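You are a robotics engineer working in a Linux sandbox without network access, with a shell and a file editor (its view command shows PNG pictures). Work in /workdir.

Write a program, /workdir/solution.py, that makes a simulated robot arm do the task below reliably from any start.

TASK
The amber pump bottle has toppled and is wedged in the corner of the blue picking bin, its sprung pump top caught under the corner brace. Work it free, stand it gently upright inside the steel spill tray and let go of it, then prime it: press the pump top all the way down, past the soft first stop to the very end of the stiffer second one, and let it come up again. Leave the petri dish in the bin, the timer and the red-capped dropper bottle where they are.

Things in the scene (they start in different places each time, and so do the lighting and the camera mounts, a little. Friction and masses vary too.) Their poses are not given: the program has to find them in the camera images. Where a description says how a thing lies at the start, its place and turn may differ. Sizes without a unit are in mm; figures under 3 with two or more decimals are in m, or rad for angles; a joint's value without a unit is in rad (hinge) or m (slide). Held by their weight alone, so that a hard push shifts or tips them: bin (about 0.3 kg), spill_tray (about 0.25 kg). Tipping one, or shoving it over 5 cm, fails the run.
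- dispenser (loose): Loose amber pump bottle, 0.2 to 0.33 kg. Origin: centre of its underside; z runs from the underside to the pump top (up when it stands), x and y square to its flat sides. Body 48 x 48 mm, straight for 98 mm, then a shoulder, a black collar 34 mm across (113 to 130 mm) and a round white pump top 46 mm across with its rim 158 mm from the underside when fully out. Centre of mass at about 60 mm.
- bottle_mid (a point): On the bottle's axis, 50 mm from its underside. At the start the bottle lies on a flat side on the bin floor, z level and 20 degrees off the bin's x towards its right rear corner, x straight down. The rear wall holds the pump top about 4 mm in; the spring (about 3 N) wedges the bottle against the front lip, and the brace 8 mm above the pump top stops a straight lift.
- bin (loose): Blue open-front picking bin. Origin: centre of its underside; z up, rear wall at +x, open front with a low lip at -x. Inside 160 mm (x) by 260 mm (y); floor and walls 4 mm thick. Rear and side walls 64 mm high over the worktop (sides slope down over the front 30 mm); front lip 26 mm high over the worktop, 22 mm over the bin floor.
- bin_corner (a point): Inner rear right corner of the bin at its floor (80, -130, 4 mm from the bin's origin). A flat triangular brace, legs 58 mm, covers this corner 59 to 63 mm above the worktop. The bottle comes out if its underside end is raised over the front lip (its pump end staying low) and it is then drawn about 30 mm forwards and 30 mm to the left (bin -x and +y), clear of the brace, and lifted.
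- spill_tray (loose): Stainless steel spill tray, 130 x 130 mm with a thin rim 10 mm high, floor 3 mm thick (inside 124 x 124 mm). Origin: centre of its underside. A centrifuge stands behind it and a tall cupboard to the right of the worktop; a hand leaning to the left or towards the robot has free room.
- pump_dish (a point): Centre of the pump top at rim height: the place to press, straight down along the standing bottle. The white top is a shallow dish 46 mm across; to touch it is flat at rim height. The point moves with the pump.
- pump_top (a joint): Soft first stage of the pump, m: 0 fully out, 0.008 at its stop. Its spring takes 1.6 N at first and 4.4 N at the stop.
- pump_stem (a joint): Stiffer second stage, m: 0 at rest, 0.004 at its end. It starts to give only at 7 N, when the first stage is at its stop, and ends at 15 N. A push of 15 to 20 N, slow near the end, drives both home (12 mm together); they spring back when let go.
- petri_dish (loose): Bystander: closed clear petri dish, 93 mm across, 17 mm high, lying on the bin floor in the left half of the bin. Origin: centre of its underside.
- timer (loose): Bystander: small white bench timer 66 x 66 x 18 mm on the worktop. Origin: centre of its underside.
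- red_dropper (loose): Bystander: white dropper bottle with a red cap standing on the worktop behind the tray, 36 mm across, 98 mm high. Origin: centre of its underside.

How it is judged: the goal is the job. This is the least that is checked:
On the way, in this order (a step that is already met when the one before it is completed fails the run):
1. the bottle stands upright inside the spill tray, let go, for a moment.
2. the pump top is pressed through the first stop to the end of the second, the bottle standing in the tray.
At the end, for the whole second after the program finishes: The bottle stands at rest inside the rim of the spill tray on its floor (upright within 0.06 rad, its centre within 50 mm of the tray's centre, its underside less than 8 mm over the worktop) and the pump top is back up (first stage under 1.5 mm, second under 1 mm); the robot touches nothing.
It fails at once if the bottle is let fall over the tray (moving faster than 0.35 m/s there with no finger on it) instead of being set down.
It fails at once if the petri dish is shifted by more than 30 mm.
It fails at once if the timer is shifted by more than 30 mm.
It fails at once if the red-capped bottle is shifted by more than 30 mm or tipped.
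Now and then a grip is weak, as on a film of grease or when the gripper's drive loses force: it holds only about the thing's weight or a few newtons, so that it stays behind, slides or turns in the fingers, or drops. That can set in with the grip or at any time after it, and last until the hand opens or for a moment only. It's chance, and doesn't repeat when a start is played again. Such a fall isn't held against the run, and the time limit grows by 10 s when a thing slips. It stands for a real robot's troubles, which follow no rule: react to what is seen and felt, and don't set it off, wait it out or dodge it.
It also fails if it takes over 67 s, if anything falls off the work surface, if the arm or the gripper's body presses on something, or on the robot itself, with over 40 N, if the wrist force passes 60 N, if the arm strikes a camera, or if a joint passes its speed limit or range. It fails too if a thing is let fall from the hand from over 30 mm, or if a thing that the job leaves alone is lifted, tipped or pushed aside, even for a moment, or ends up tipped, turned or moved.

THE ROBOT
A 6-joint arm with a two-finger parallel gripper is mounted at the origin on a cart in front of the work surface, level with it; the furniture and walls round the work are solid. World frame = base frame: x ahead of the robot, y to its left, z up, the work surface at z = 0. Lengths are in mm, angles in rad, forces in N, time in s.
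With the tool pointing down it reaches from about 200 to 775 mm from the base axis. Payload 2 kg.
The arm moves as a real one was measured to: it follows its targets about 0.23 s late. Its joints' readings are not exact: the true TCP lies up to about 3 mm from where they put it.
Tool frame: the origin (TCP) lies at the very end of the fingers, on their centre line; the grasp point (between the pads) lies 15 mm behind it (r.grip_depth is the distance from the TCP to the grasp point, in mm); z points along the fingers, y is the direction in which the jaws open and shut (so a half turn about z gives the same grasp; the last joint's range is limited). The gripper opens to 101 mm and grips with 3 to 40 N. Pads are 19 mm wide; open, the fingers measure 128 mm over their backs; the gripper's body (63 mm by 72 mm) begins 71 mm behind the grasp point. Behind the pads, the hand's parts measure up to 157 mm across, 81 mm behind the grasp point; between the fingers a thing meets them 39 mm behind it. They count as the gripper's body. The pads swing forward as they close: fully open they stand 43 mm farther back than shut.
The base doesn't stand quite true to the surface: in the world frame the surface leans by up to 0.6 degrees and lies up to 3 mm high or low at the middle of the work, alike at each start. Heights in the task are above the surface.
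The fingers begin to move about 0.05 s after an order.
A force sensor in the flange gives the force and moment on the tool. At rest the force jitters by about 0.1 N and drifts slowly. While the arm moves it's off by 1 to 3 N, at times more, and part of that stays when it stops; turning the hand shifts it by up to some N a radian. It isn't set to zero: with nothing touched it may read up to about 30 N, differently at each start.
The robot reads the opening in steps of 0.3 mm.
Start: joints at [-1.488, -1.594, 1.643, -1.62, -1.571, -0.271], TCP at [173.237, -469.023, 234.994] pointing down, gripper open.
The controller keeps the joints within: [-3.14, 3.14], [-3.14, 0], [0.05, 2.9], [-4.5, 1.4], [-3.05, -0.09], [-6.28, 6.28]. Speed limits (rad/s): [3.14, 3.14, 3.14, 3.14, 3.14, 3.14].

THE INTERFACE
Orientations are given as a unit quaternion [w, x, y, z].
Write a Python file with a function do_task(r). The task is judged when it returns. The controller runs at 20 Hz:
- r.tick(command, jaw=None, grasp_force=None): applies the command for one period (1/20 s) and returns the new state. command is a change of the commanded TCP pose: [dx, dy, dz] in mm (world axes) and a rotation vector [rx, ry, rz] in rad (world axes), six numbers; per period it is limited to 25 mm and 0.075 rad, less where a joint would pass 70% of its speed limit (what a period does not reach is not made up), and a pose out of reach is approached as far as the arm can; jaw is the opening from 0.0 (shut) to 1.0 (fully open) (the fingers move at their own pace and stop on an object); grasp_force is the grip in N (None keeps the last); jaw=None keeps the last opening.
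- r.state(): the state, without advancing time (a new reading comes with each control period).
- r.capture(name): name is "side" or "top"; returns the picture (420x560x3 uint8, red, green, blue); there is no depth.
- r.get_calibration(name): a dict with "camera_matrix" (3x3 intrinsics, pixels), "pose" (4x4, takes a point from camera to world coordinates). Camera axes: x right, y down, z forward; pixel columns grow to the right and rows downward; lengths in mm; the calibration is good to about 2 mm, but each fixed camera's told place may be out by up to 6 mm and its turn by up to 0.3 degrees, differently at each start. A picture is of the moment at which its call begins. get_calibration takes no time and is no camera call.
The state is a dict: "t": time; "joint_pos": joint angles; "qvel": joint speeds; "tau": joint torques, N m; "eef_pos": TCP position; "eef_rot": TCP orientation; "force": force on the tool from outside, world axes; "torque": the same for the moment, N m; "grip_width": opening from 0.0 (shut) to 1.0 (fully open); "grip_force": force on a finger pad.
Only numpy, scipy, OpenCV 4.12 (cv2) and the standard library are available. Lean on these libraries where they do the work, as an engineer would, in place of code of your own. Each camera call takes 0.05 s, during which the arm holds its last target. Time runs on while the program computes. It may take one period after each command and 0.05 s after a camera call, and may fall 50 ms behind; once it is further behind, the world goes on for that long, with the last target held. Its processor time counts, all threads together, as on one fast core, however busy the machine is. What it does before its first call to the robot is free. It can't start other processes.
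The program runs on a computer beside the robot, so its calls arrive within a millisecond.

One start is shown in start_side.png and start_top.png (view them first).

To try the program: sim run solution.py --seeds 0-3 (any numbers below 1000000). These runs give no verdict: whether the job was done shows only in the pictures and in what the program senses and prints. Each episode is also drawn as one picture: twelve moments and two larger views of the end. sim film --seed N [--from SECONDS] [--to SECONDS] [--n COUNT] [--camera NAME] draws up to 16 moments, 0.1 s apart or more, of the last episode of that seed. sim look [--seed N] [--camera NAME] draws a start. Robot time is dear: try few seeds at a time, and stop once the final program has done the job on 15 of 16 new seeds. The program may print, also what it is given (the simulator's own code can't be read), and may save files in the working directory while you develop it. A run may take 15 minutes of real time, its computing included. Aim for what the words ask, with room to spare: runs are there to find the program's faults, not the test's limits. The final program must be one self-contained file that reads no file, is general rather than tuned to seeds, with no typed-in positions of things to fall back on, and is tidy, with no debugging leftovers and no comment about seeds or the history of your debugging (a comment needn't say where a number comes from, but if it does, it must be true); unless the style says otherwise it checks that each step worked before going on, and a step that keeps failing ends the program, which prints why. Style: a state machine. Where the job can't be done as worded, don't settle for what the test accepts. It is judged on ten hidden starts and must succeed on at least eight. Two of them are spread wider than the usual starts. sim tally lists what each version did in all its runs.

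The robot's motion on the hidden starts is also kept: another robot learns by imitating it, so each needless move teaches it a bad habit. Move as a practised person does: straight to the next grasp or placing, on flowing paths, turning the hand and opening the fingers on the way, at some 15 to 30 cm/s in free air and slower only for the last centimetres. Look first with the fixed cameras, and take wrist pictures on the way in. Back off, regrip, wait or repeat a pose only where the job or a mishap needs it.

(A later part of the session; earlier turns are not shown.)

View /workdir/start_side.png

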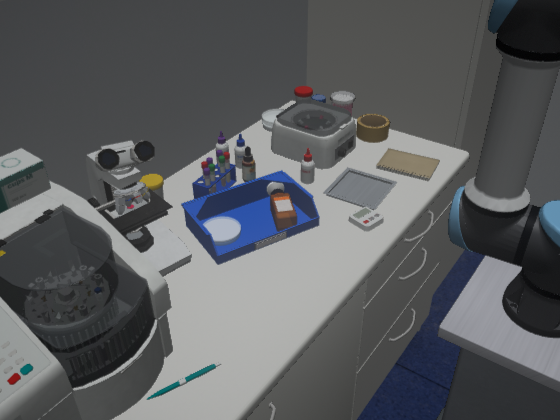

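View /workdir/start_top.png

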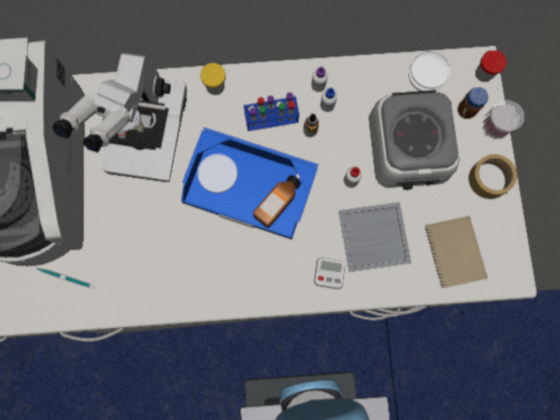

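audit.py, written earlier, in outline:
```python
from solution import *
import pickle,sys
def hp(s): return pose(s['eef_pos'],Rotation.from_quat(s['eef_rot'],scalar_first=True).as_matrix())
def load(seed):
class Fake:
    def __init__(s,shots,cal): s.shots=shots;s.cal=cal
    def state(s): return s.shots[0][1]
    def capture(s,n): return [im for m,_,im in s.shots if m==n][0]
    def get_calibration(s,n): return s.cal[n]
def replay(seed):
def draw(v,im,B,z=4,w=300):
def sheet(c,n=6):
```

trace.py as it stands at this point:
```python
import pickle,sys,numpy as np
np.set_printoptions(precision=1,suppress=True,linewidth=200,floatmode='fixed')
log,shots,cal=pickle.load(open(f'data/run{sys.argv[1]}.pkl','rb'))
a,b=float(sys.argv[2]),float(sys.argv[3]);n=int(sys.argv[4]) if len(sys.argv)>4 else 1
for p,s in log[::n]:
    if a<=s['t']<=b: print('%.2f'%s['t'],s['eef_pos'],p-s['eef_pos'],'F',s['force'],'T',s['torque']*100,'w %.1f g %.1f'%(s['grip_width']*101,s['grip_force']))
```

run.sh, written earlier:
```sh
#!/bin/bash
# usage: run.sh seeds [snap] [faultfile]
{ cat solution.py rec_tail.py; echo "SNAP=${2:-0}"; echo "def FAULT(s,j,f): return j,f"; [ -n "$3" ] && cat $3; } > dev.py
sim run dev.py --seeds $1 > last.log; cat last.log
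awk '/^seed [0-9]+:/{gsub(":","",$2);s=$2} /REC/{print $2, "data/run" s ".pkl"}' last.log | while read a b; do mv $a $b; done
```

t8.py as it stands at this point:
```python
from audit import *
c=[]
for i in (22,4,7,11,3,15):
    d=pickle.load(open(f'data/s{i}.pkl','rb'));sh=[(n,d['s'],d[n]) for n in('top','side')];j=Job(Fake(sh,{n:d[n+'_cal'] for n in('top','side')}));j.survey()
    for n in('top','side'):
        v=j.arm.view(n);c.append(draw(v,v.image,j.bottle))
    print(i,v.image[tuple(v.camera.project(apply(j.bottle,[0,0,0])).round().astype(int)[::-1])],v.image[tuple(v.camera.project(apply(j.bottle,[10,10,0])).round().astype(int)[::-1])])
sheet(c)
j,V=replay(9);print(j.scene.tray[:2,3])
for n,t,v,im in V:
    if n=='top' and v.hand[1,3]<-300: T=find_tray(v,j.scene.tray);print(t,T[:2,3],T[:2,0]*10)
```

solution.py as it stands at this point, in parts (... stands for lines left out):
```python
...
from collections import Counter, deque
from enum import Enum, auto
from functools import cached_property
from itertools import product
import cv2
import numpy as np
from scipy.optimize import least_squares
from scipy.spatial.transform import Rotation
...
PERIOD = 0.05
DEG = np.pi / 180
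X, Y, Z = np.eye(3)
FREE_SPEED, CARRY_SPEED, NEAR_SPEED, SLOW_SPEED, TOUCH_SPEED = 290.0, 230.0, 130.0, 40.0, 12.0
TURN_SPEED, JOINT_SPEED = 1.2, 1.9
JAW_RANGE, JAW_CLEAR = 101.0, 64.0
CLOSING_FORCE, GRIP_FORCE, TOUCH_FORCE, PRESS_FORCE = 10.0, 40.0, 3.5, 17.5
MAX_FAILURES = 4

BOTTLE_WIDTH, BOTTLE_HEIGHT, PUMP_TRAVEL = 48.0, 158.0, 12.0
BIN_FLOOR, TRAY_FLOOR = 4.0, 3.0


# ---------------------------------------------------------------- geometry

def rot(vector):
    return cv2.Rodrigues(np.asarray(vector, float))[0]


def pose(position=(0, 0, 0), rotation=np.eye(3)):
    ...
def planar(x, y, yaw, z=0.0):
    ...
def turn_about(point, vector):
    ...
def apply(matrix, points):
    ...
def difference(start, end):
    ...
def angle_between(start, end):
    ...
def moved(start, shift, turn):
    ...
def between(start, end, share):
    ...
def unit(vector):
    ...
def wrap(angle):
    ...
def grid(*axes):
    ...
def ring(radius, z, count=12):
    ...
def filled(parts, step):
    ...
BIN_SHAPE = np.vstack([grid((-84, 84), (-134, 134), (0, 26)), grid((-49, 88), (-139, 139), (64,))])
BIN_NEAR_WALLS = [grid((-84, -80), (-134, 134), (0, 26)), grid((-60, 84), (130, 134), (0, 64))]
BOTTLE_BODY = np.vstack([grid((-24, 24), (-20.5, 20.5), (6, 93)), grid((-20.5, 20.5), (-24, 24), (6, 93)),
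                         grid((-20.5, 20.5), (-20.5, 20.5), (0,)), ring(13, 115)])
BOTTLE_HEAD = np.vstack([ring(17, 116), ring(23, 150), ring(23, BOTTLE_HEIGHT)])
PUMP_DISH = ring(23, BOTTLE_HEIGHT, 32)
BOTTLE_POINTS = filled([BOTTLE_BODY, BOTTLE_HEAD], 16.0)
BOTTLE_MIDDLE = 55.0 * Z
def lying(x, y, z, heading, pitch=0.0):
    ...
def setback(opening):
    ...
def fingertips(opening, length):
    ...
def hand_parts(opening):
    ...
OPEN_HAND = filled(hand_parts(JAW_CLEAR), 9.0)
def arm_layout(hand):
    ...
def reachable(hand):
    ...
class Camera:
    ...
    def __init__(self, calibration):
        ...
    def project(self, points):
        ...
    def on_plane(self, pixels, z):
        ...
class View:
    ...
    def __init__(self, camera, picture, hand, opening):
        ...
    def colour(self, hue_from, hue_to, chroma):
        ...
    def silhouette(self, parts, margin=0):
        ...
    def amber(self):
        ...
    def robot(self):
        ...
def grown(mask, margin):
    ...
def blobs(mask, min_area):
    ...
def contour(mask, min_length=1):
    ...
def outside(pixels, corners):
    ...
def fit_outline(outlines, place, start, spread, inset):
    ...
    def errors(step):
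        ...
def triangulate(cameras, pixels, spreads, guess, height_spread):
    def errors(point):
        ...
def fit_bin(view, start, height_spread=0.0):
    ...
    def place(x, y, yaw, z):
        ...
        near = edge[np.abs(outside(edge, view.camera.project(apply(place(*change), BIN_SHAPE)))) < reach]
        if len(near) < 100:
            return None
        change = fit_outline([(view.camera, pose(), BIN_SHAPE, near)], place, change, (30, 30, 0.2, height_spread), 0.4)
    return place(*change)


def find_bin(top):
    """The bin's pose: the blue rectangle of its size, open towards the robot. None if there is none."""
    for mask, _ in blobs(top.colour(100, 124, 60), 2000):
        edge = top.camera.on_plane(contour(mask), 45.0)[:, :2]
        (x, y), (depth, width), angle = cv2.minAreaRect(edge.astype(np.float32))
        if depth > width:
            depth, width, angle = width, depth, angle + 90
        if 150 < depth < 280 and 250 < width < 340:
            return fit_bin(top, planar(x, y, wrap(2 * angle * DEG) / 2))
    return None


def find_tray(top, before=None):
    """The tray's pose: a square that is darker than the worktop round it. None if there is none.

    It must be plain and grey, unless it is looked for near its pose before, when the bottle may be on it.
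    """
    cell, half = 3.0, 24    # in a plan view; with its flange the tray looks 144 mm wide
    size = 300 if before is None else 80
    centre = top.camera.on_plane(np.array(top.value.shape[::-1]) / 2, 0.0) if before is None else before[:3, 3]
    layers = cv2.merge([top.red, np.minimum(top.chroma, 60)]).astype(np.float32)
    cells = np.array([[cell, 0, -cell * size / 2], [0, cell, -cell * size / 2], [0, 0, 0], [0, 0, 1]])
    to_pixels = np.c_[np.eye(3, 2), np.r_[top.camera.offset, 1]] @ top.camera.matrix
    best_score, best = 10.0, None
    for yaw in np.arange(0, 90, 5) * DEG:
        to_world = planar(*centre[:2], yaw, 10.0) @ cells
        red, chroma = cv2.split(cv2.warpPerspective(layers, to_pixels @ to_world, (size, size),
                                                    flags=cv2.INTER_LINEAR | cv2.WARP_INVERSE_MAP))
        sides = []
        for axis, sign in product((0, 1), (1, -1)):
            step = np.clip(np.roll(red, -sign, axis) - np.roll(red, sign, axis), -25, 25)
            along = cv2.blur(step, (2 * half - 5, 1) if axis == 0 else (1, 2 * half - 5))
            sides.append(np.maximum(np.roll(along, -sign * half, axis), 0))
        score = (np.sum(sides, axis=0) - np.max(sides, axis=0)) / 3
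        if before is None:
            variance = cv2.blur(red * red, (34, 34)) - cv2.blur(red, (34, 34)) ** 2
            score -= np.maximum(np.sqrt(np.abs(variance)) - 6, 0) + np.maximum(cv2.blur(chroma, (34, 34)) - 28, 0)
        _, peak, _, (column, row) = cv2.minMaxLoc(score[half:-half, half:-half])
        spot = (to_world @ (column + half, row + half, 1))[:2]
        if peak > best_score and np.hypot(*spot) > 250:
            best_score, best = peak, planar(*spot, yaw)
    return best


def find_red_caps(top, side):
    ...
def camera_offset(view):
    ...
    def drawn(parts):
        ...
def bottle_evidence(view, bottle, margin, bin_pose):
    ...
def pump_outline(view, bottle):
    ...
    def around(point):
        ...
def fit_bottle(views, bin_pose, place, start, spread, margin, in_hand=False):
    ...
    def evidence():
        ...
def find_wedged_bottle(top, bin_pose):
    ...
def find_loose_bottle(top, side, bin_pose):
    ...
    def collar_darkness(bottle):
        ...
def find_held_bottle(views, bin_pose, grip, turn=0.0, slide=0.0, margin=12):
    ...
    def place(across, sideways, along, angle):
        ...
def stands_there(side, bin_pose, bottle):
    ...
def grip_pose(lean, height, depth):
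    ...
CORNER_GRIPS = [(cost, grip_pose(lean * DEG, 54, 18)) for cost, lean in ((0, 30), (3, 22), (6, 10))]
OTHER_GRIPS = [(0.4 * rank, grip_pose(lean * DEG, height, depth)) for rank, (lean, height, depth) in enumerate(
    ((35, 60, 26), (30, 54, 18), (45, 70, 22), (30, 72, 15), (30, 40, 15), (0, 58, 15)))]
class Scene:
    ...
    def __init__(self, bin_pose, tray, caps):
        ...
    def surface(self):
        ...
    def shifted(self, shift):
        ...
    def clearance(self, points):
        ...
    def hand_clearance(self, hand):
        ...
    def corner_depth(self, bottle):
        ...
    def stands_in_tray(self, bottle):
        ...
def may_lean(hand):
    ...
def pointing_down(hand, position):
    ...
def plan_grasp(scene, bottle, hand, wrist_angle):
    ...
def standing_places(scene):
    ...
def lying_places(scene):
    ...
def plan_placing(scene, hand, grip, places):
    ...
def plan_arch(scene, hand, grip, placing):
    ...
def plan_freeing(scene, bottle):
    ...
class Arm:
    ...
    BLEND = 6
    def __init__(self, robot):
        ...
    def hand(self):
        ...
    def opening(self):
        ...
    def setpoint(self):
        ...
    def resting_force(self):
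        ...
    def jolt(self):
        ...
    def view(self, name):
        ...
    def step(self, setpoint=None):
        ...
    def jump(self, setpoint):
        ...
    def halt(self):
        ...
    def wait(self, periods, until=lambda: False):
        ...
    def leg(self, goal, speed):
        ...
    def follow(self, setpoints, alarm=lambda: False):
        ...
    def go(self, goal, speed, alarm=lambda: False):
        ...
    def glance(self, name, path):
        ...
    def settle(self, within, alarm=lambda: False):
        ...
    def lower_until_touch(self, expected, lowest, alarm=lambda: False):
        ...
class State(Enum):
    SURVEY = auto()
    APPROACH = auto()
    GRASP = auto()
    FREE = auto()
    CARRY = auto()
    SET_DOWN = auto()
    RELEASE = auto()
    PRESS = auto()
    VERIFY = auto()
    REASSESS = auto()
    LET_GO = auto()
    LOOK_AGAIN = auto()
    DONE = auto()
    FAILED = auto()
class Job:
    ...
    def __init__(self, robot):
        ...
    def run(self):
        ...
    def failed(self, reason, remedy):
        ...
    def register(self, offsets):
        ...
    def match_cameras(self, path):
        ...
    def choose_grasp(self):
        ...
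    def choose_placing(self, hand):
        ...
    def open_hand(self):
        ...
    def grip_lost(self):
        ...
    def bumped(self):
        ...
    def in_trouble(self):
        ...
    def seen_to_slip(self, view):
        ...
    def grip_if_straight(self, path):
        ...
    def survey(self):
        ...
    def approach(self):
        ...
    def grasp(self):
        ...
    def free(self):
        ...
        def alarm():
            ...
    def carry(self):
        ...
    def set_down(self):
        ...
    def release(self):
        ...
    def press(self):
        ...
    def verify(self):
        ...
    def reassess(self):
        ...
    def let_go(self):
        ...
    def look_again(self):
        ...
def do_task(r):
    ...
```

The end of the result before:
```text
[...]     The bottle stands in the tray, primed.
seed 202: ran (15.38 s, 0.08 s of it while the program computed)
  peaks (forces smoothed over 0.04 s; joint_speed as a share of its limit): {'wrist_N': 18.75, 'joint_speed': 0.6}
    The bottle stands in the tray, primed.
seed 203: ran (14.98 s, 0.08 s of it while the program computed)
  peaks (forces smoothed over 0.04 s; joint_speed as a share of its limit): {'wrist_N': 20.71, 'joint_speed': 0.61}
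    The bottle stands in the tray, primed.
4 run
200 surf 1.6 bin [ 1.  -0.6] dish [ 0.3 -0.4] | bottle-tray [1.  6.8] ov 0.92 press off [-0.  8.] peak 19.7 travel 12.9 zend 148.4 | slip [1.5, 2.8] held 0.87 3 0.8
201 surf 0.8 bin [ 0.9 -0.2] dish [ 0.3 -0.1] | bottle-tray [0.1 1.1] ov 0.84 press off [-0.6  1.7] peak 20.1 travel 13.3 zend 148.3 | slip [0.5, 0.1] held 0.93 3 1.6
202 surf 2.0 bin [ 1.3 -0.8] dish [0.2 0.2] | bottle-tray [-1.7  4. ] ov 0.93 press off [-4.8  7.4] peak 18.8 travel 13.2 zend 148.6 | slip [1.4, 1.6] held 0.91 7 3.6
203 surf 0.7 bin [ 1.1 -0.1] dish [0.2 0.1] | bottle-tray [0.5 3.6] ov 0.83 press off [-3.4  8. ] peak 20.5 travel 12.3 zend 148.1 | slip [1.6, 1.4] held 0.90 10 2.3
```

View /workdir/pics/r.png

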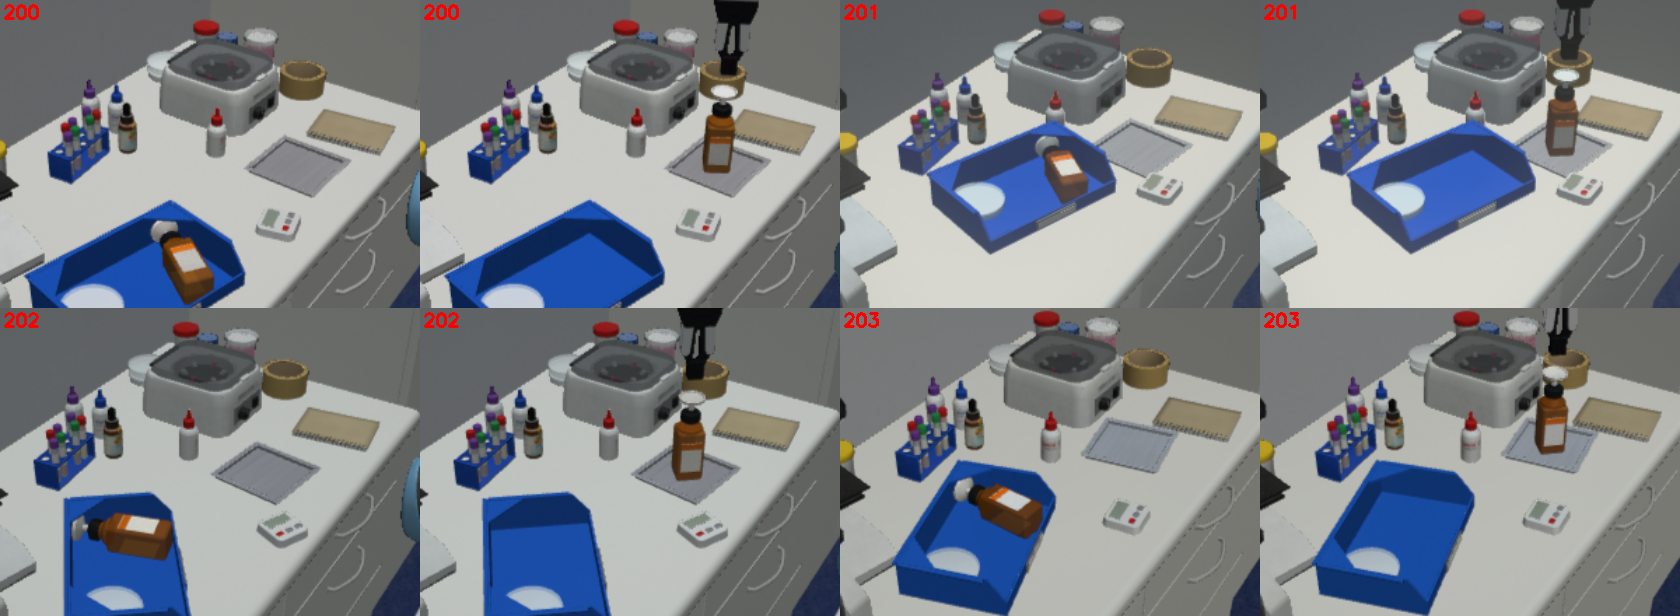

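```bash
cd /workdir; ./run.sh 204-209 | grep -v -e REC -e drawn -e printed; python3 check.py 204 205 206 207 208 209
```

View /workdir/pics/r.png

```text
seed 204: ran (14.99 s, 0.09 s of it while the program computed)
  peaks (forces smoothed over 0.04 s; joint_speed as a share of its limit): {'wrist_N': 18.81, 'joint_speed': 0.6}
    The bottle stands in the tray, primed.
seed 205: ran (14.82 s, 0.07 s of it while the program computed)
  peaks (forces smoothed over 0.04 s; joint_speed as a share of its limit): {'wrist_N': 20.45, 'joint_speed': 0.62}
    The bottle stands in the tray, primed.
seed 206: ran (14.59 s, 0.09 s of it while the program computed)
  peaks (forces smoothed over 0.04 s; joint_speed as a share of its limit): {'wrist_N': 19.7, 'joint_speed': 0.61}
    The bottle stands in the tray, primed.
seed 207: ran (15.29 s, 0.09 s of it while the program computed)
  peaks (forces smoothed over 0.04 s; joint_speed as a share of its limit): {'wrist_N': 20.14, 'joint_speed': 0.6}
    The bottle stands in the tray, primed.
seed 208: ran (13.97 s, 0.07 s of it while the program computed)
  peaks (forces smoothed over 0.04 s; joint_speed as a share of its limit): {'wrist_N': 20.95, 'joint_speed': 0.6}
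    The bottle stands in the tray, primed.
seed 209: ran (14.72 s, 0.07 s of it while the program computed)
  peaks (forces smoothed over 0.04 s; joint_speed as a share of its limit): {'wrist_N': 19.74, 'joint_speed': 0.61}
    The bottle stands in the tray, primed.
6 run
204 surf 0.0 bin [ 1.1 -0.7] dish [ 0.2 -0.4] | bottle-tray [-0.2  2.4] ov 0.91 press off [-1.7  3.8] peak 19.6 travel 12.6 zend 148.2 | slip [0.9, 0.8] held 0.91 5 1.8
205 surf -0.6 bin [ 1.  -0.5] dish [ 0.2 -0.2] | bottle-tray [0.5 3.9] ov 0.91 press off [0.9 2.8] peak 19.8 travel 13.1 zend 148.2 | slip [0.8, 0.5] held 0.91 2 0.3
206 surf 0.1 bin [ 1.3 -0.4] dish [0.6 0.2] | bottle-tray [-0.1  2.2] ov 0.92 press off [-1.3  3.3] peak 20.2 travel 13.5 zend 148.5 | slip [0.9, 0.7] held 0.93 6 2.4
207 surf 1.2 bin [ 0.9 -0.2] dish [ 0.1 -0.2] | bottle-tray [-0.1  2.2] ov 0.87 press off [-2.7  4.2] peak 20.2 travel 11.6 zend 148.3 | slip [0.7, 0.6] held 0.90 4 2.2
208 surf -0.4 bin [ 0.7 -0.4] dish [ 0.  -0.4] | bottle-tray [-0.5  1.4] ov 0.95 press off [-0.9  1.2] peak 20.7 travel 13.4 zend 149.2 | slip [0.7, 0.4] held 0.95 3 0.4
209 surf 0.6 bin [ 1.  -0.5] dish [ 0.1 -0.5] | bottle-tray [-1.1  2.7] ov 0.95 press off [-0.8  1.6] peak 19.2 travel 12.6 zend 148.9 | slip [0.6, 0.4] held 0.94 4 0.6
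```

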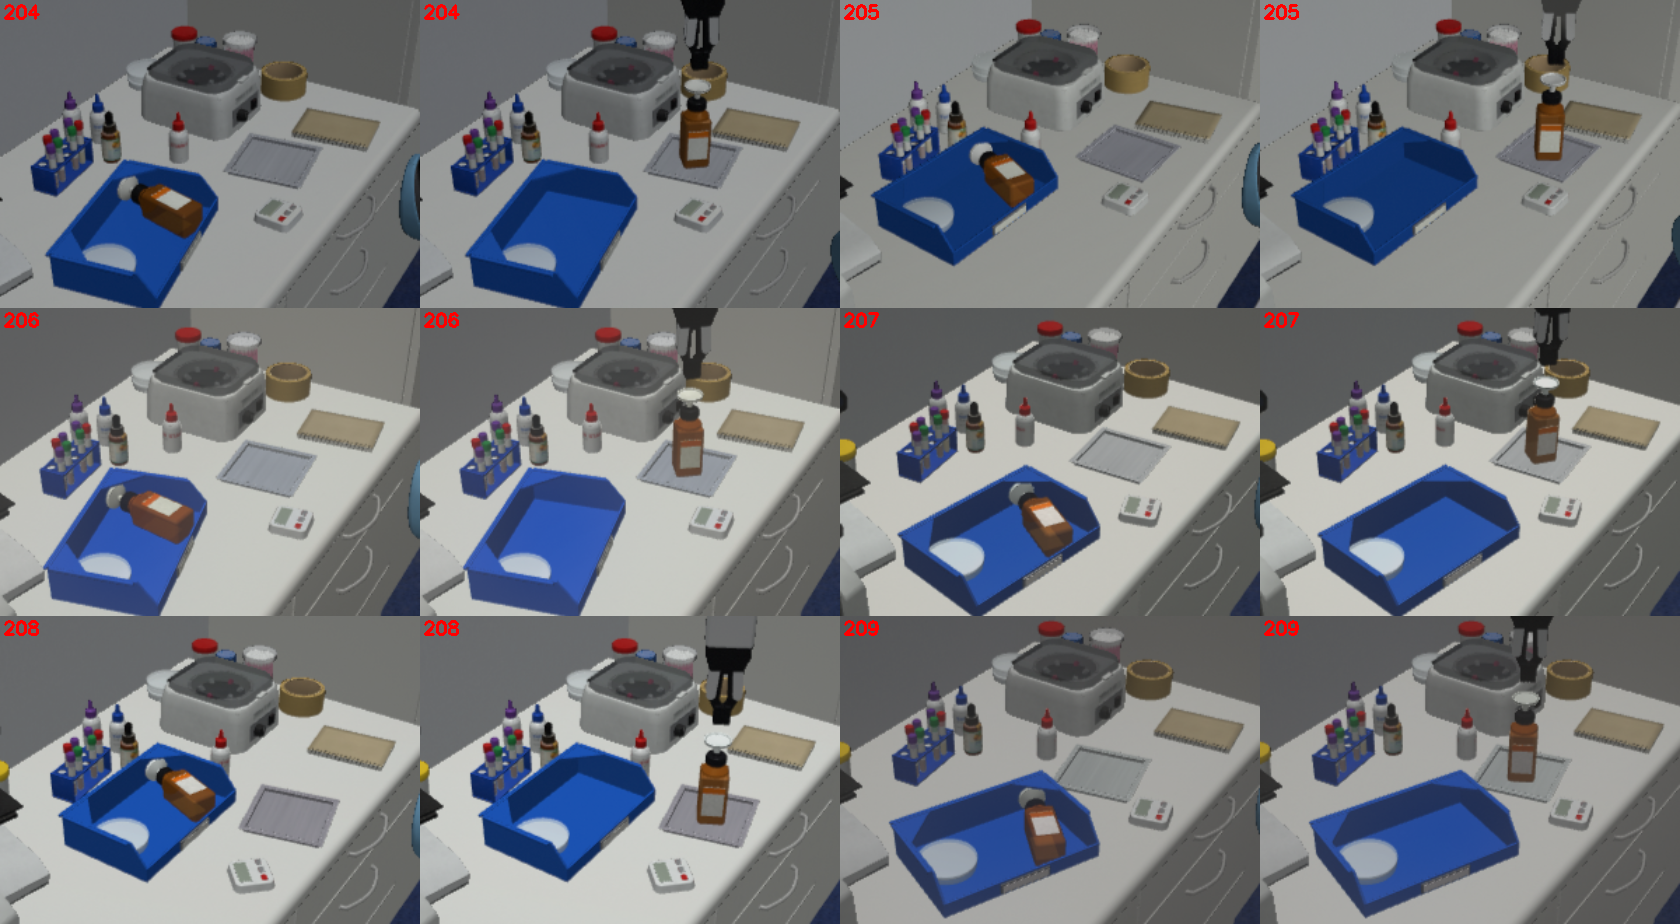

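```bash
cd /workdir; cp solution.py v2.py; python3 - <<'E'
s=open('solution.py').read()
def rep(a,b):
    global s
    assert s.count(a)==1,(a,s.count(a)); s=s.replace(a,b)
a=s.index('def find_bin(');b=s.index('def find_tray(')
s=s[:a]+'''def plan_view(camera, image, frame, size):
    """The image laid onto the frame's xy plane in square cells, and the matrix from cells to the world."""
    to_world = frame @ np.array([[CELL, 0, -CELL * size / 2], [0, CELL, -CELL * size / 2], [0, 0, 0], [0, 0, 1]])
    warp = np.c_[np.eye(3, 2), np.r_[camera.offset, 1]] @ camera.matrix @ to_world
    return cv2.warpPerspective(image, warp, (size, size), flags=cv2.INTER_LINEAR | cv2.WARP_INVERSE_MAP), to_world


def find_bin(top):
    """The bin's pose: the rectangle of its size that is bluest, open towards the robot. None if there is none."""
    found = blobs(top.colour(100, 124, 60) & (top.value > 100), 2000)
    if not found:
        return None
    mask, pixel = found[0]
    cv2.drawContours(mask, cv2.findContours(mask, cv2.RETR_EXTERNAL, cv2.CHAIN_APPROX_SIMPLE)[0], -1, 1, cv2.FILLED)
    centre, footprint = top.camera.on_plane(pixel, 45.0), (round(176 / CELL), round(276 / CELL))
    best_share, best = 0.7, None
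    for yaw in np.arange(-80, 81, 4) * DEG:
        plan, to_world = plan_view(top.camera, mask.astype(np.float32), planar(*centre[:2], yaw, 45.0), 170)
        _, share, _, cell = cv2.minMaxLoc(cv2.blur(plan, footprint, borderType=cv2.BORDER_CONSTANT))
        if share > best_share:
            best_share, best = share, planar(*(to_world @ (*cell, 1))[:2], yaw)
    return None if best is None else fit_bin(top, best)


'''+s[b:]
rep('''    cell, half = 3.0, 24    # in a plan view; with its flange the tray looks 144 mm wide
''','''    half = round(72 / CELL)     # with its flange the tray looks 144 mm wide
''')
rep('''    cells = np.array([[cell, 0, -cell * size / 2], [0, cell, -cell * size / 2], [0, 0, 0], [0, 0, 1]])
    to_pixels = np.c_[np.eye(3, 2), np.r_[top.camera.offset, 1]] @ top.camera.matrix
''','')
rep('''        to_world = planar(*centre[:2], yaw, 10.0) @ cells
        red, chroma = cv2.split(cv2.warpPerspective(layers, to_pixels @ to_world, (size, size),
                                                    flags=cv2.INTER_LINEAR | cv2.WARP_INVERSE_MAP))
''','''        plan, to_world = plan_view(top.camera, layers, planar(*centre[:2], yaw, 10.0), size)
        red, chroma = cv2.split(plan)
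''')
rep('''BIN_FLOOR, TRAY_FLOOR = 4.0, 3.0
''','''BIN_FLOOR, TRAY_FLOOR = 4.0, 3.0
CELL = 3.0      # of the plan views in which the bin and the tray are looked for
''')
open('solution.py','w').write(s)
E
cat > t11.py <<'E'
from audit import *
import v2,time
src=[]
for i in range(24): d=pickle.load(open(f'data/s{i}.pkl','rb'));src.append((d['top'],d['top_cal'],d['s']))
for i in list(range(100,104))+list(range(200,210)): _,sh,cal=pickle.load(open(f'data/run{i}.pkl','rb'));src.append((sh[0][2],cal['top'],sh[0][1]))
E=[];M=[];old=[];rng=np.random.default_rng(0);c=[]
for im,cal,s in src:
    v=View(Camera(cal),im,hp(s),101);t0=time.time();a=find_bin(v);dt=time.time()-t0;b=v2.find_bin(v);E.append(np.r_[(a-b)[:2,3],(find_tray(v)-v2.find_tray(v))[:2,3]])
    m=v.silhouette([apply(a,BIN_SHAPE)],0)>0
    for dx,dy in((rng.uniform(640,690),rng.uniform(0,130)),(rng.uniform(420,460),rng.uniform(60,250))):   # bin pasted against the rack / the worktop's edge
        Bn=planar(dx,dy,np.arctan2(a[1,0],a[0,0])+rng.uniform(-.3,.3));P=grid((-84,84),(-134,134),(45,))
        H=cv2.getPerspectiveTransform(v.camera.project(apply(a,P)).astype('f4'),v.camera.project(apply(Bn,P)).astype('f4'))
        o=im.copy();o[grown(m.astype('u1'),3)>0]=190/v.camera.gains;w=cv2.warpPerspective(m.astype('u1'),H,(560,420))>0;o[w]=cv2.warpPerspective(im,H,(560,420))[w]
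        u=View(Camera(cal),o,hp(s),101)
        for f,L in((find_bin,M),(v2.find_bin,old)):
            r=f(u);L.append(99 if r is None else np.linalg.norm(apply(r,[0,-100,0])-apply(Bn,[0,-100,0])))
        if len(c)<8: c.append(o[40:340,110:410])
print(np.abs(E).max(0),dt);print('new',np.sort(M)[-8:],'old bad',(np.array(old)>8).sum(),len(old));sheet(c,4)
E
python3 t11.py
```

```text
[0. 0. 0. 0.] 0.026426315307617188
new [4.1 4.3 4.6 4.8 6.7 6.8 7.8 7.9] old bad 13 76
```

```bash
cd /workdir; cat > f2.py <<'E'
def FAULT(s,j,f):
    m=s.mem; t=s.state()['t']
    if 'on' not in m and s.state()['grip_force']>25: m['on']=t
    if 'on' in m and m['on']+DELAY<t<m['on']+DELAY+DUR and j<.5: return (0.5,3.0)
    return j,f
E
{ cat f2.py; echo "DELAY,DUR=3.0,0.3"; } > f.py; ./run.sh 19-19 0 f.py;  { cat f2.py; echo "DELAY,DUR=4.2,0.2"; } > f.py; ./run.sh 18-18 0 f.py; python3 audit.py 19 18
```

```text
seed 19: ran (22.55 s, 0.3 s of it while the program computed)
  peaks (forces smoothed over 0.04 s; joint_speed as a share of its limit): {'wrist_N': 19.07, 'joint_speed': 0.6}
  printed:
    7.4 s, CARRY: the bottle slipped or met something
    The bottle stands in the tray, primed.
    REC data/r996020774.pkl
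seed 19 drawn, picture: /workdir/pics/film_57_19.png
1 run
seed 18: ran (17.37 s, 0.27 s of it while the program computed)
  peaks (forces smoothed over 0.04 s; joint_speed as a share of its limit): {'wrist_N': 19.78, 'joint_speed': 0.6}
  printed:
    8.6 s, SET_DOWN: the tray was not felt
    The bottle stands in the tray, primed.
    REC data/r424899060.pkl
seed 18 drawn, picture: /workdir/pics/film_58_18.png
1 run
19 bin shift [ 1.1 -0.4] yaw 0.6 dish [ 0.5 -0.4]
18 bin shift [ 1.1 -0.4] yaw 0.5 dish [ 0.4 -0.5]
```

View /workdir/pics/film_57_19.png

```bash
cd /workdir; python3 trace.py 18 7.8 9.6 2
```

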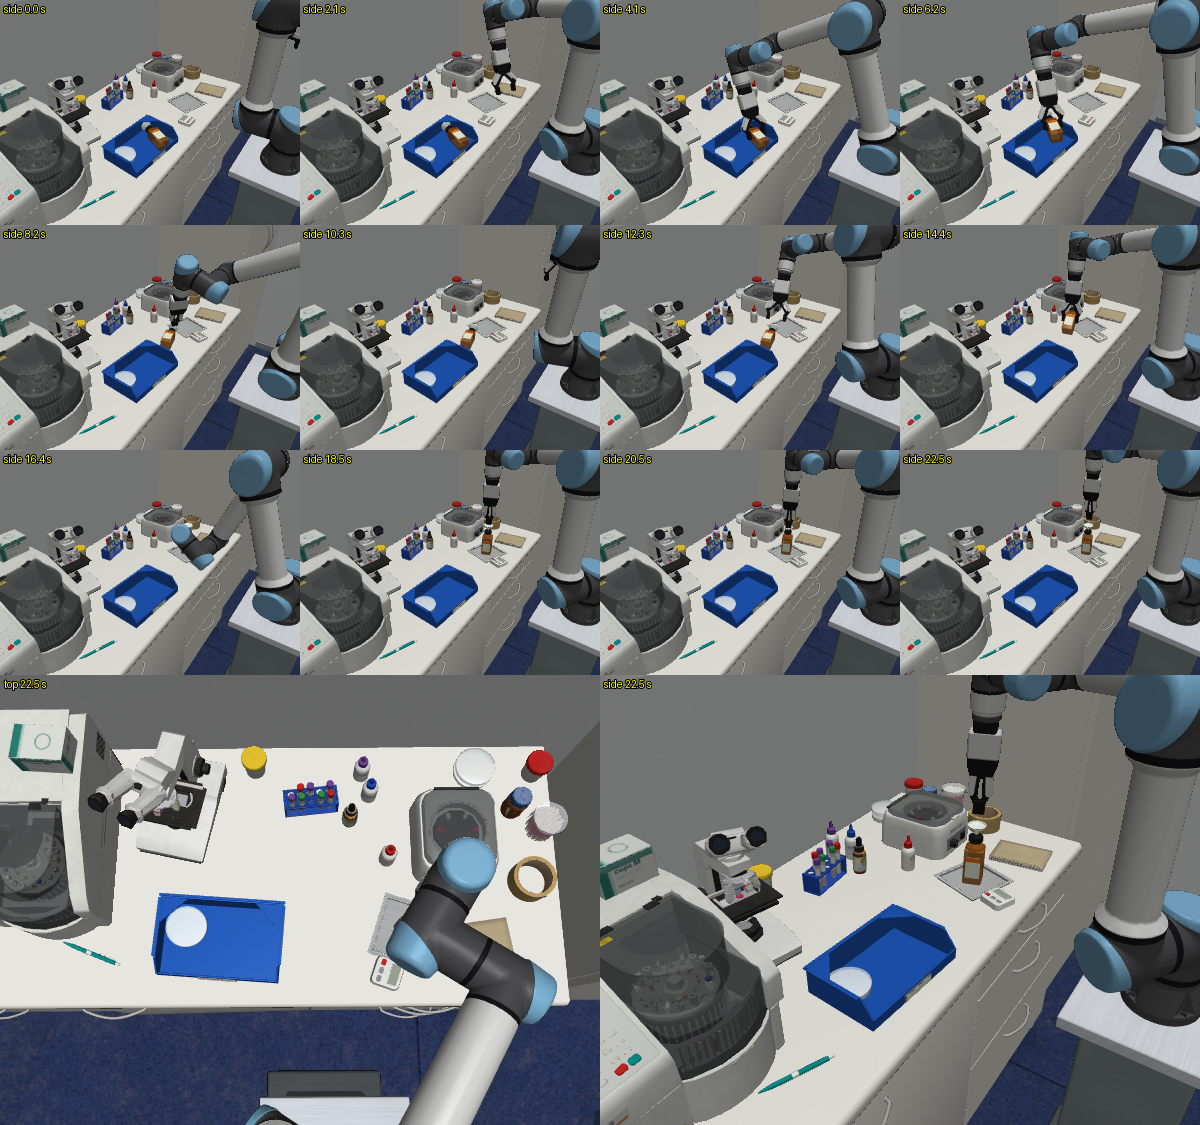

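```text
7.84 [ 485.7 -182.9   88.9] [ -0.4  -0.2 -14.8] F [-0.2 -9.6 -2.0] T [166.6 107.6 -16.5] w 47.2 g 39.3
7.94 [ 485.5 -183.0   81.7] [ -0.2  -0.1 -11.6] F [ -0.7 -10.2  -2.0] T [169.3 110.8 -16.5] w 47.2 g 39.3
8.04 [ 485.4 -183.0   76.0] [-0.1 -0.1 -9.9] F [ -0.7 -10.0  -2.0] T [167.9 109.1 -15.3] w 47.2 g 39.3
8.14 [ 485.4 -183.0   71.2] [-0.0 -0.1 -9.1] F [-0.9 -8.9 -1.7] T [168.4 108.2 -14.7] w 47.2 g 39.3
8.24 [ 485.3 -183.0   66.9] [-0.0 -0.1 -8.1] F [-0.7 -9.8 -1.7] T [167.3 108.2 -16.0] w 47.2 g 39.3
8.34 [ 485.3 -183.1   63.2] [-0.0 -0.0 -6.7] F [ -0.8 -10.1   0.1] T [111.6  76.2 -17.7] w 50.3 g 0.0
8.49 [ 485.3 -183.1   60.4] [0.1 0.0 2.7] F [ 0.2 -9.9 -0.8] T [114.6  77.2 -19.0] w 50.3 g 0.0
8.64 [ 485.3 -183.0   61.9] [ 0.0 -0.0 -0.4] F [-0.7 -9.6 -1.9] T [164.6 108.2 -16.4] w 47.8 g 41.6
8.74 [ 485.3 -183.0   62.1] [ 0.0 -0.0 -0.6] F [-0.7 -9.8 -1.9] T [165.3 108.7 -16.5] w 47.8 g 41.6
8.84 [ 485.3 -183.0   61.6] [ 0.0 -0.1 -0.2] F [-0.1 -9.9 -2.1] T [166.2 106.6 -17.2] w 47.8 g 41.6
8.94 [ 485.3 -183.0   61.4] [ 0.1 -0.1  0.1] F [ -0.6 -10.2  -2.0] T [165.2 108.3 -17.7] w 47.8 g 41.6
9.04 [ 485.2 -183.0   61.2] [ 0.1 -0.1 -0.8] F [ -0.3 -10.0  -2.2] T [163.3 108.1 -17.8] w 47.8 g 41.6
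9.14 [ 485.3 -183.0   61.0] [ 0.0 -0.0 -2.9] F [ -0.7 -10.0   0.3] T [109.2  70.5 -20.1] w 47.8 g 41.8
9.24 [ 485.4 -183.2   60.7] [-0.1  0.2  0.2] F [-1.6 -8.5 10.7] T [-113.5  -56.6  -28.6] w 47.8 g 42.5
9.34 [ 485.5 -183.1   59.9] [-0.1  0.1  1.0] F [-0.6 -9.8  0.4] T [115.0  76.4 -18.7] w 52.9 g 0.0
9.44 [ 485.3 -183.1   60.0] [ 0.0 -0.0  2.8] F [ -1.4 -10.3   0.6] T [111.5  75.9 -17.8] w 65.2 g 0.0
9.54 [ 485.3 -183.1   61.1] [ 0.0 -0.0 11.5] F [ -0.9 -10.6  -0.3] T [113.0  78.9 -17.5] w 65.9 g 0.0
```

```bash
cd /workdir; md5sum solution.py; awk 'length>120{print FNR}' solution.py; ./run.sh 300-303 | grep -v -e REC -e drawn -e printed; ./run.sh 304-307 | grep -v -e REC -e drawn -e printed; python3 check.py 300 301 302 303 304 305 306 307
```

View /workdir/pics/r.png

```text
367bfcc4eda6cf5fec736fc860ef19c4  solution.py
seed 300: ran (14.95 s, 0.1 s of it while the program computed)
  peaks (forces smoothed over 0.04 s; joint_speed as a share of its limit): {'wrist_N': 19.37, 'joint_speed': 0.62}
    The bottle stands in the tray, primed.
seed 301: ran (14.4 s, 0.1 s of it while the program computed)
  peaks (forces smoothed over 0.04 s; joint_speed as a share of its limit): {'wrist_N': 19.35, 'joint_speed': 0.59}
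    The bottle stands in the tray, primed.
seed 302: ran (14.8 s, 0.1 s of it while the program computed)
  peaks (forces smoothed over 0.04 s; joint_speed as a share of its limit): {'wrist_N': 19.53, 'joint_speed': 0.62}
    The bottle stands in the tray, primed.
seed 303: ran (14.73 s, 0.08 s of it while the program computed)
  peaks (forces smoothed over 0.04 s; joint_speed as a share of its limit): {'wrist_N': 18.98, 'joint_speed': 0.61}
    The bottle stands in the tray, primed.
4 run
seed 304: ran (14.77 s, 0.07 s of it while the program computed)
  peaks (forces smoothed over 0.04 s; joint_speed as a share of its limit): {'wrist_N': 19.4, 'joint_speed': 0.61}
    The bottle stands in the tray, primed.
seed 305: ran (15.88 s, 0.08 s of it while the program computed)
  peaks (forces smoothed over 0.04 s; joint_speed as a share of its limit): {'wrist_N': 20.87, 'joint_speed': 0.6}
    The bottle stands in the tray, primed.
seed 306: ran (15.55 s, 0.1 s of it while the program computed)
  peaks (forces smoothed over 0.04 s; joint_speed as a share of its limit): {'wrist_N': 19.76, 'joint_speed': 0.62}
    The bottle stands in the tray, primed.
seed 307: ran (14.09 s, 0.09 s of it while the program computed)
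  peaks (forces smoothed over 0.04 s; joint_speed as a share of its limit): {'wrist_N': 19.56, 'joint_speed': 0.6}
    The bottle stands in the tray, primed.
4 run
300 surf 0.3 bin [ 1.  -0.4] dish [ 0.1 -0.4] | bottle-tray [-0.9  1.9] ov 0.85 press off [-4.4  4.7] peak 19.8 travel 12.9 zend 148.2 | slip [0.6, 0.6] held 0.91 9 2.9
301 surf 0.2 bin [ 0.9 -0.4] dish [ 0.  -0.2] | bottle-tray [1.3 3.1] ov 0.89 press off [1.1 2.5] peak 18.9 travel 12.8 zend 148.3 | slip [1.7, 1.7] held 0.96 6 1.6
302 surf 1.2 bin [ 1.  -0.4] dish [ 0.3 -0.1] | bottle-tray [-1.1  4.1] ov 0.92 press off [-1.2  3.8] peak 20.1 travel 13.2 zend 148.9 | slip [0.9, 1.0] held 0.88 2 0.9
303 surf 0.2 bin [ 1.  -0.7] dish [ 0.1 -0.4] | bottle-tray [0.  6.6] ov 0.94 press off [0.8 5.6] peak 19.5 travel 13.1 zend 149.0 | slip [1.2, 0.8] held 0.88 3 0.0
304 surf -0.1 bin [ 1.2 -0.5] dish [ 0.4 -0.6] | bottle-tray [-1.2  2.5] ov 0.93 press off [-2.3  3.4] peak 19.3 travel 12.6 zend 149.1 | slip [0.5, 0.4] held 0.91 6 2.3
305 surf -0.0 bin [ 0.8 -0.7] dish [-0.  -0.5] | bottle-tray [-0.2  3.2] ov 0.87 press off [-0.7  3.7] peak 20.2 travel 12.8 zend 148.1 | slip [0.4, 0.5] held 0.92 5 0.8
306 surf 0.9 bin [ 0.8 -1.1] dish [ 0.5 -0.9] | bottle-tray [0.4 2.6] ov 0.95 press off [-2.1  4.8] peak 19.5 travel 12.8 zend 149.0 | slip [3.0, 4.2] held 0.94 8 2.5
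307 surf -0.3 bin [ 1.  -0.4] dish [ 0.3 -0.4] | bottle-tray [-0.  -0.3] ov 0.92 press off [-0.8  1.1] peak 19.2 travel 12.8 zend 148.8 | slip [0.7, 0.9] held 0.99 1 1.2
```

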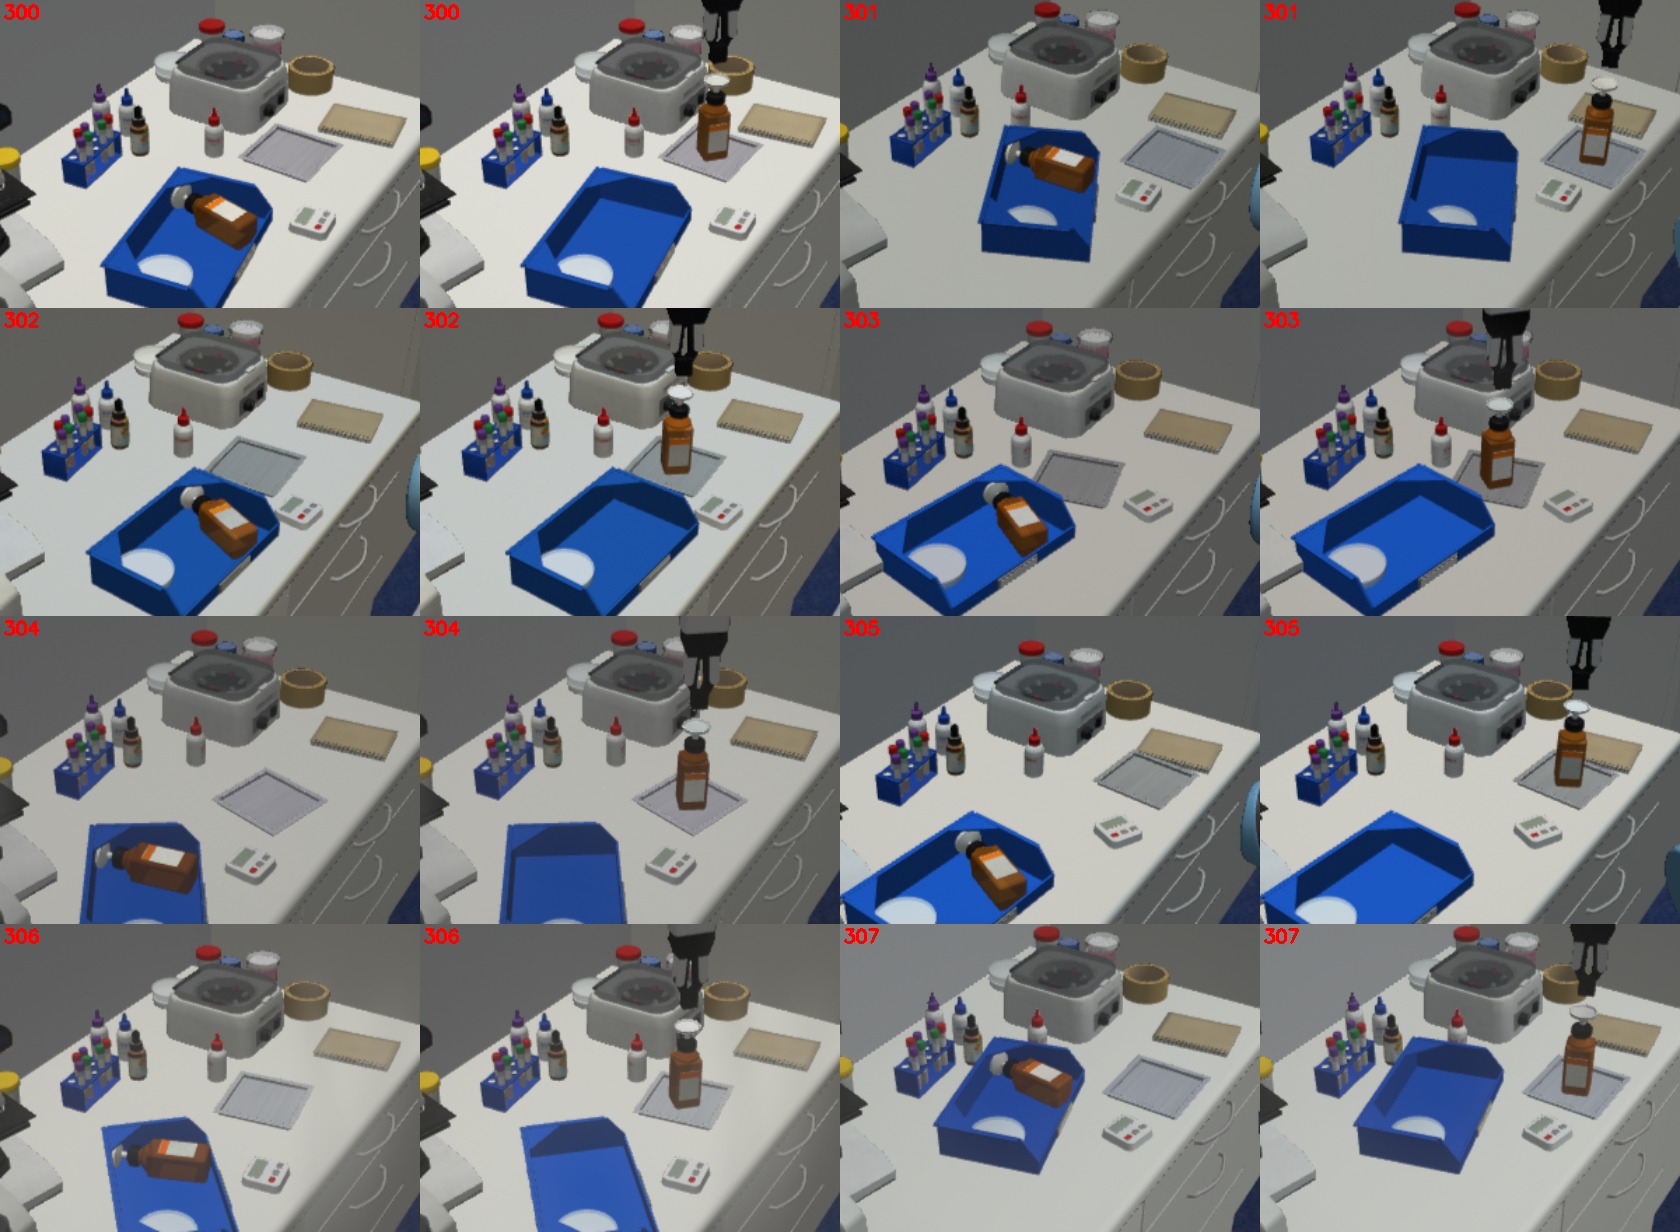

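```bash
cd /workdir; python3 - <<'E'
from audit import *
c=[]
for seed in(306,200):
  j,V=replay(seed)
  for n,t,v,im in V[4:6]:
    g,o=find_held_bottle([v],j.scene.bin,j.grip);c+=[draw(v,im,v.hand@np.linalg.inv(j.grip),4,400),draw(v,im,v.hand@np.linalg.inv(g),4,400)];print(g[:3,3]-j.grip[:3,3],angle_between(g,j.grip)/DEG,o)
sheet(c,4)
E
python3 trace.py 306 4 6.4 3
```

View /workdir/pics/r.png

```text
[-4.3 -0.   4.9] 3.0371328648789997 0.9680616740088106
[-9.1 -0.   2.6] 1.6289510012731296 0.09503470368392952
[-3.6 -0.  -4. ] 3.660795473342653 0.9647302904564315
[-2.2 -0.  -6.1] 7.227690187707205 0.961453744493392
4.05 [543.8 154.9  79.5] [ -0.3  -0.3 -26.4] F [-7.3 -3.9  9.4] T [ 53.8 -66.9  18.9] w 64.0 g 0.0
4.20 [543.7 154.7  61.8] [ -0.2  -0.1 -22.6] F [-8.5 -3.4 10.3] T [ 54.4 -68.2  18.9] w 64.0 g 0.0
4.35 [543.6 154.6  46.6] [ -0.1  -0.0 -15.8] F [-7.5 -3.4 10.1] T [ 54.6 -67.5  19.4] w 64.0 g 0.0
4.50 [543.5 154.6  36.1] [-0.0 -0.0 -7.3] F [-8.5 -3.7  9.2] T [ 56.9 -68.7  19.7] w 64.0 g 0.0
4.65 [543.5 154.6  31.0] [ 0.0  0.0 -2.3] F [-7.7 -3.6  9.9] T [ 56.6 -68.5  19.3] w 64.0 g 0.0
4.80 [543.5 154.6  29.4] [ 0.0  0.0 -0.6] F [-8.0 -3.5  9.6] T [ 56.6 -67.3  18.7] w 52.6 g 0.0
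4.95 [543.7 154.7  29.6] [-0.3  0.1 -0.6] F [-7.5 -2.4 20.1] T [47.1 80.1 -5.5] w 47.2 g 39.7
5.10 [543.6 154.8  29.7] [-1.5  2.0  1.2] F [-7.2 -4.2 15.7] T [16.1 -8.2 47.4] w 47.2 g 38.9
5.25 [542.4 156.2  30.4] [-2.8  4.4  4.0] F [-8.1 -3.6  7.1] T [  42.7 -102.7   29.3] w 47.2 g 39.0
5.40 [540.5 159.2  32.9] [-3.5  5.5  5.2] F [-7.8 -3.3  7.9] T [  51.3 -103.2   23.5] w 47.2 g 39.1
5.55 [538.1 162.9  36.2] [-3.7  5.8  5.7] F [-8.2 -3.6  7.4] T [  56.5 -110.1   18.4] w 47.2 g 39.2
5.70 [535.6 166.8  39.8] [-3.8  5.9  5.8] F [-7.1 -3.5  6.9] T [  58.5 -117.4   14.7] w 47.2 g 39.2
5.85 [533.0 170.8  43.6] [-4.3  4.8  6.3] F [-8.3 -3.2  7.5] T [  54.3 -120.1   16.4] w 47.2 g 39.2
6.05 [529.1 174.6  48.8] [-8.6  2.4  6.5] F [-5.9 -2.3  7.6] T [  51.3 -147.0   13.2] w 47.2 g 39.2
6.20 [523.2 176.2  52.7] [-13.7   1.6   4.4] F [-6.4 -2.1  8.0] T [  50.8 -154.3   14.2] w 47.2 g 39.2
6.35 [514.0 177.3  55.5] [-14.7   1.2   6.8] F [-5.7 -2.6  7.6] T [  51.9 -160.8   13.8] w 47.2 g 39.2
```

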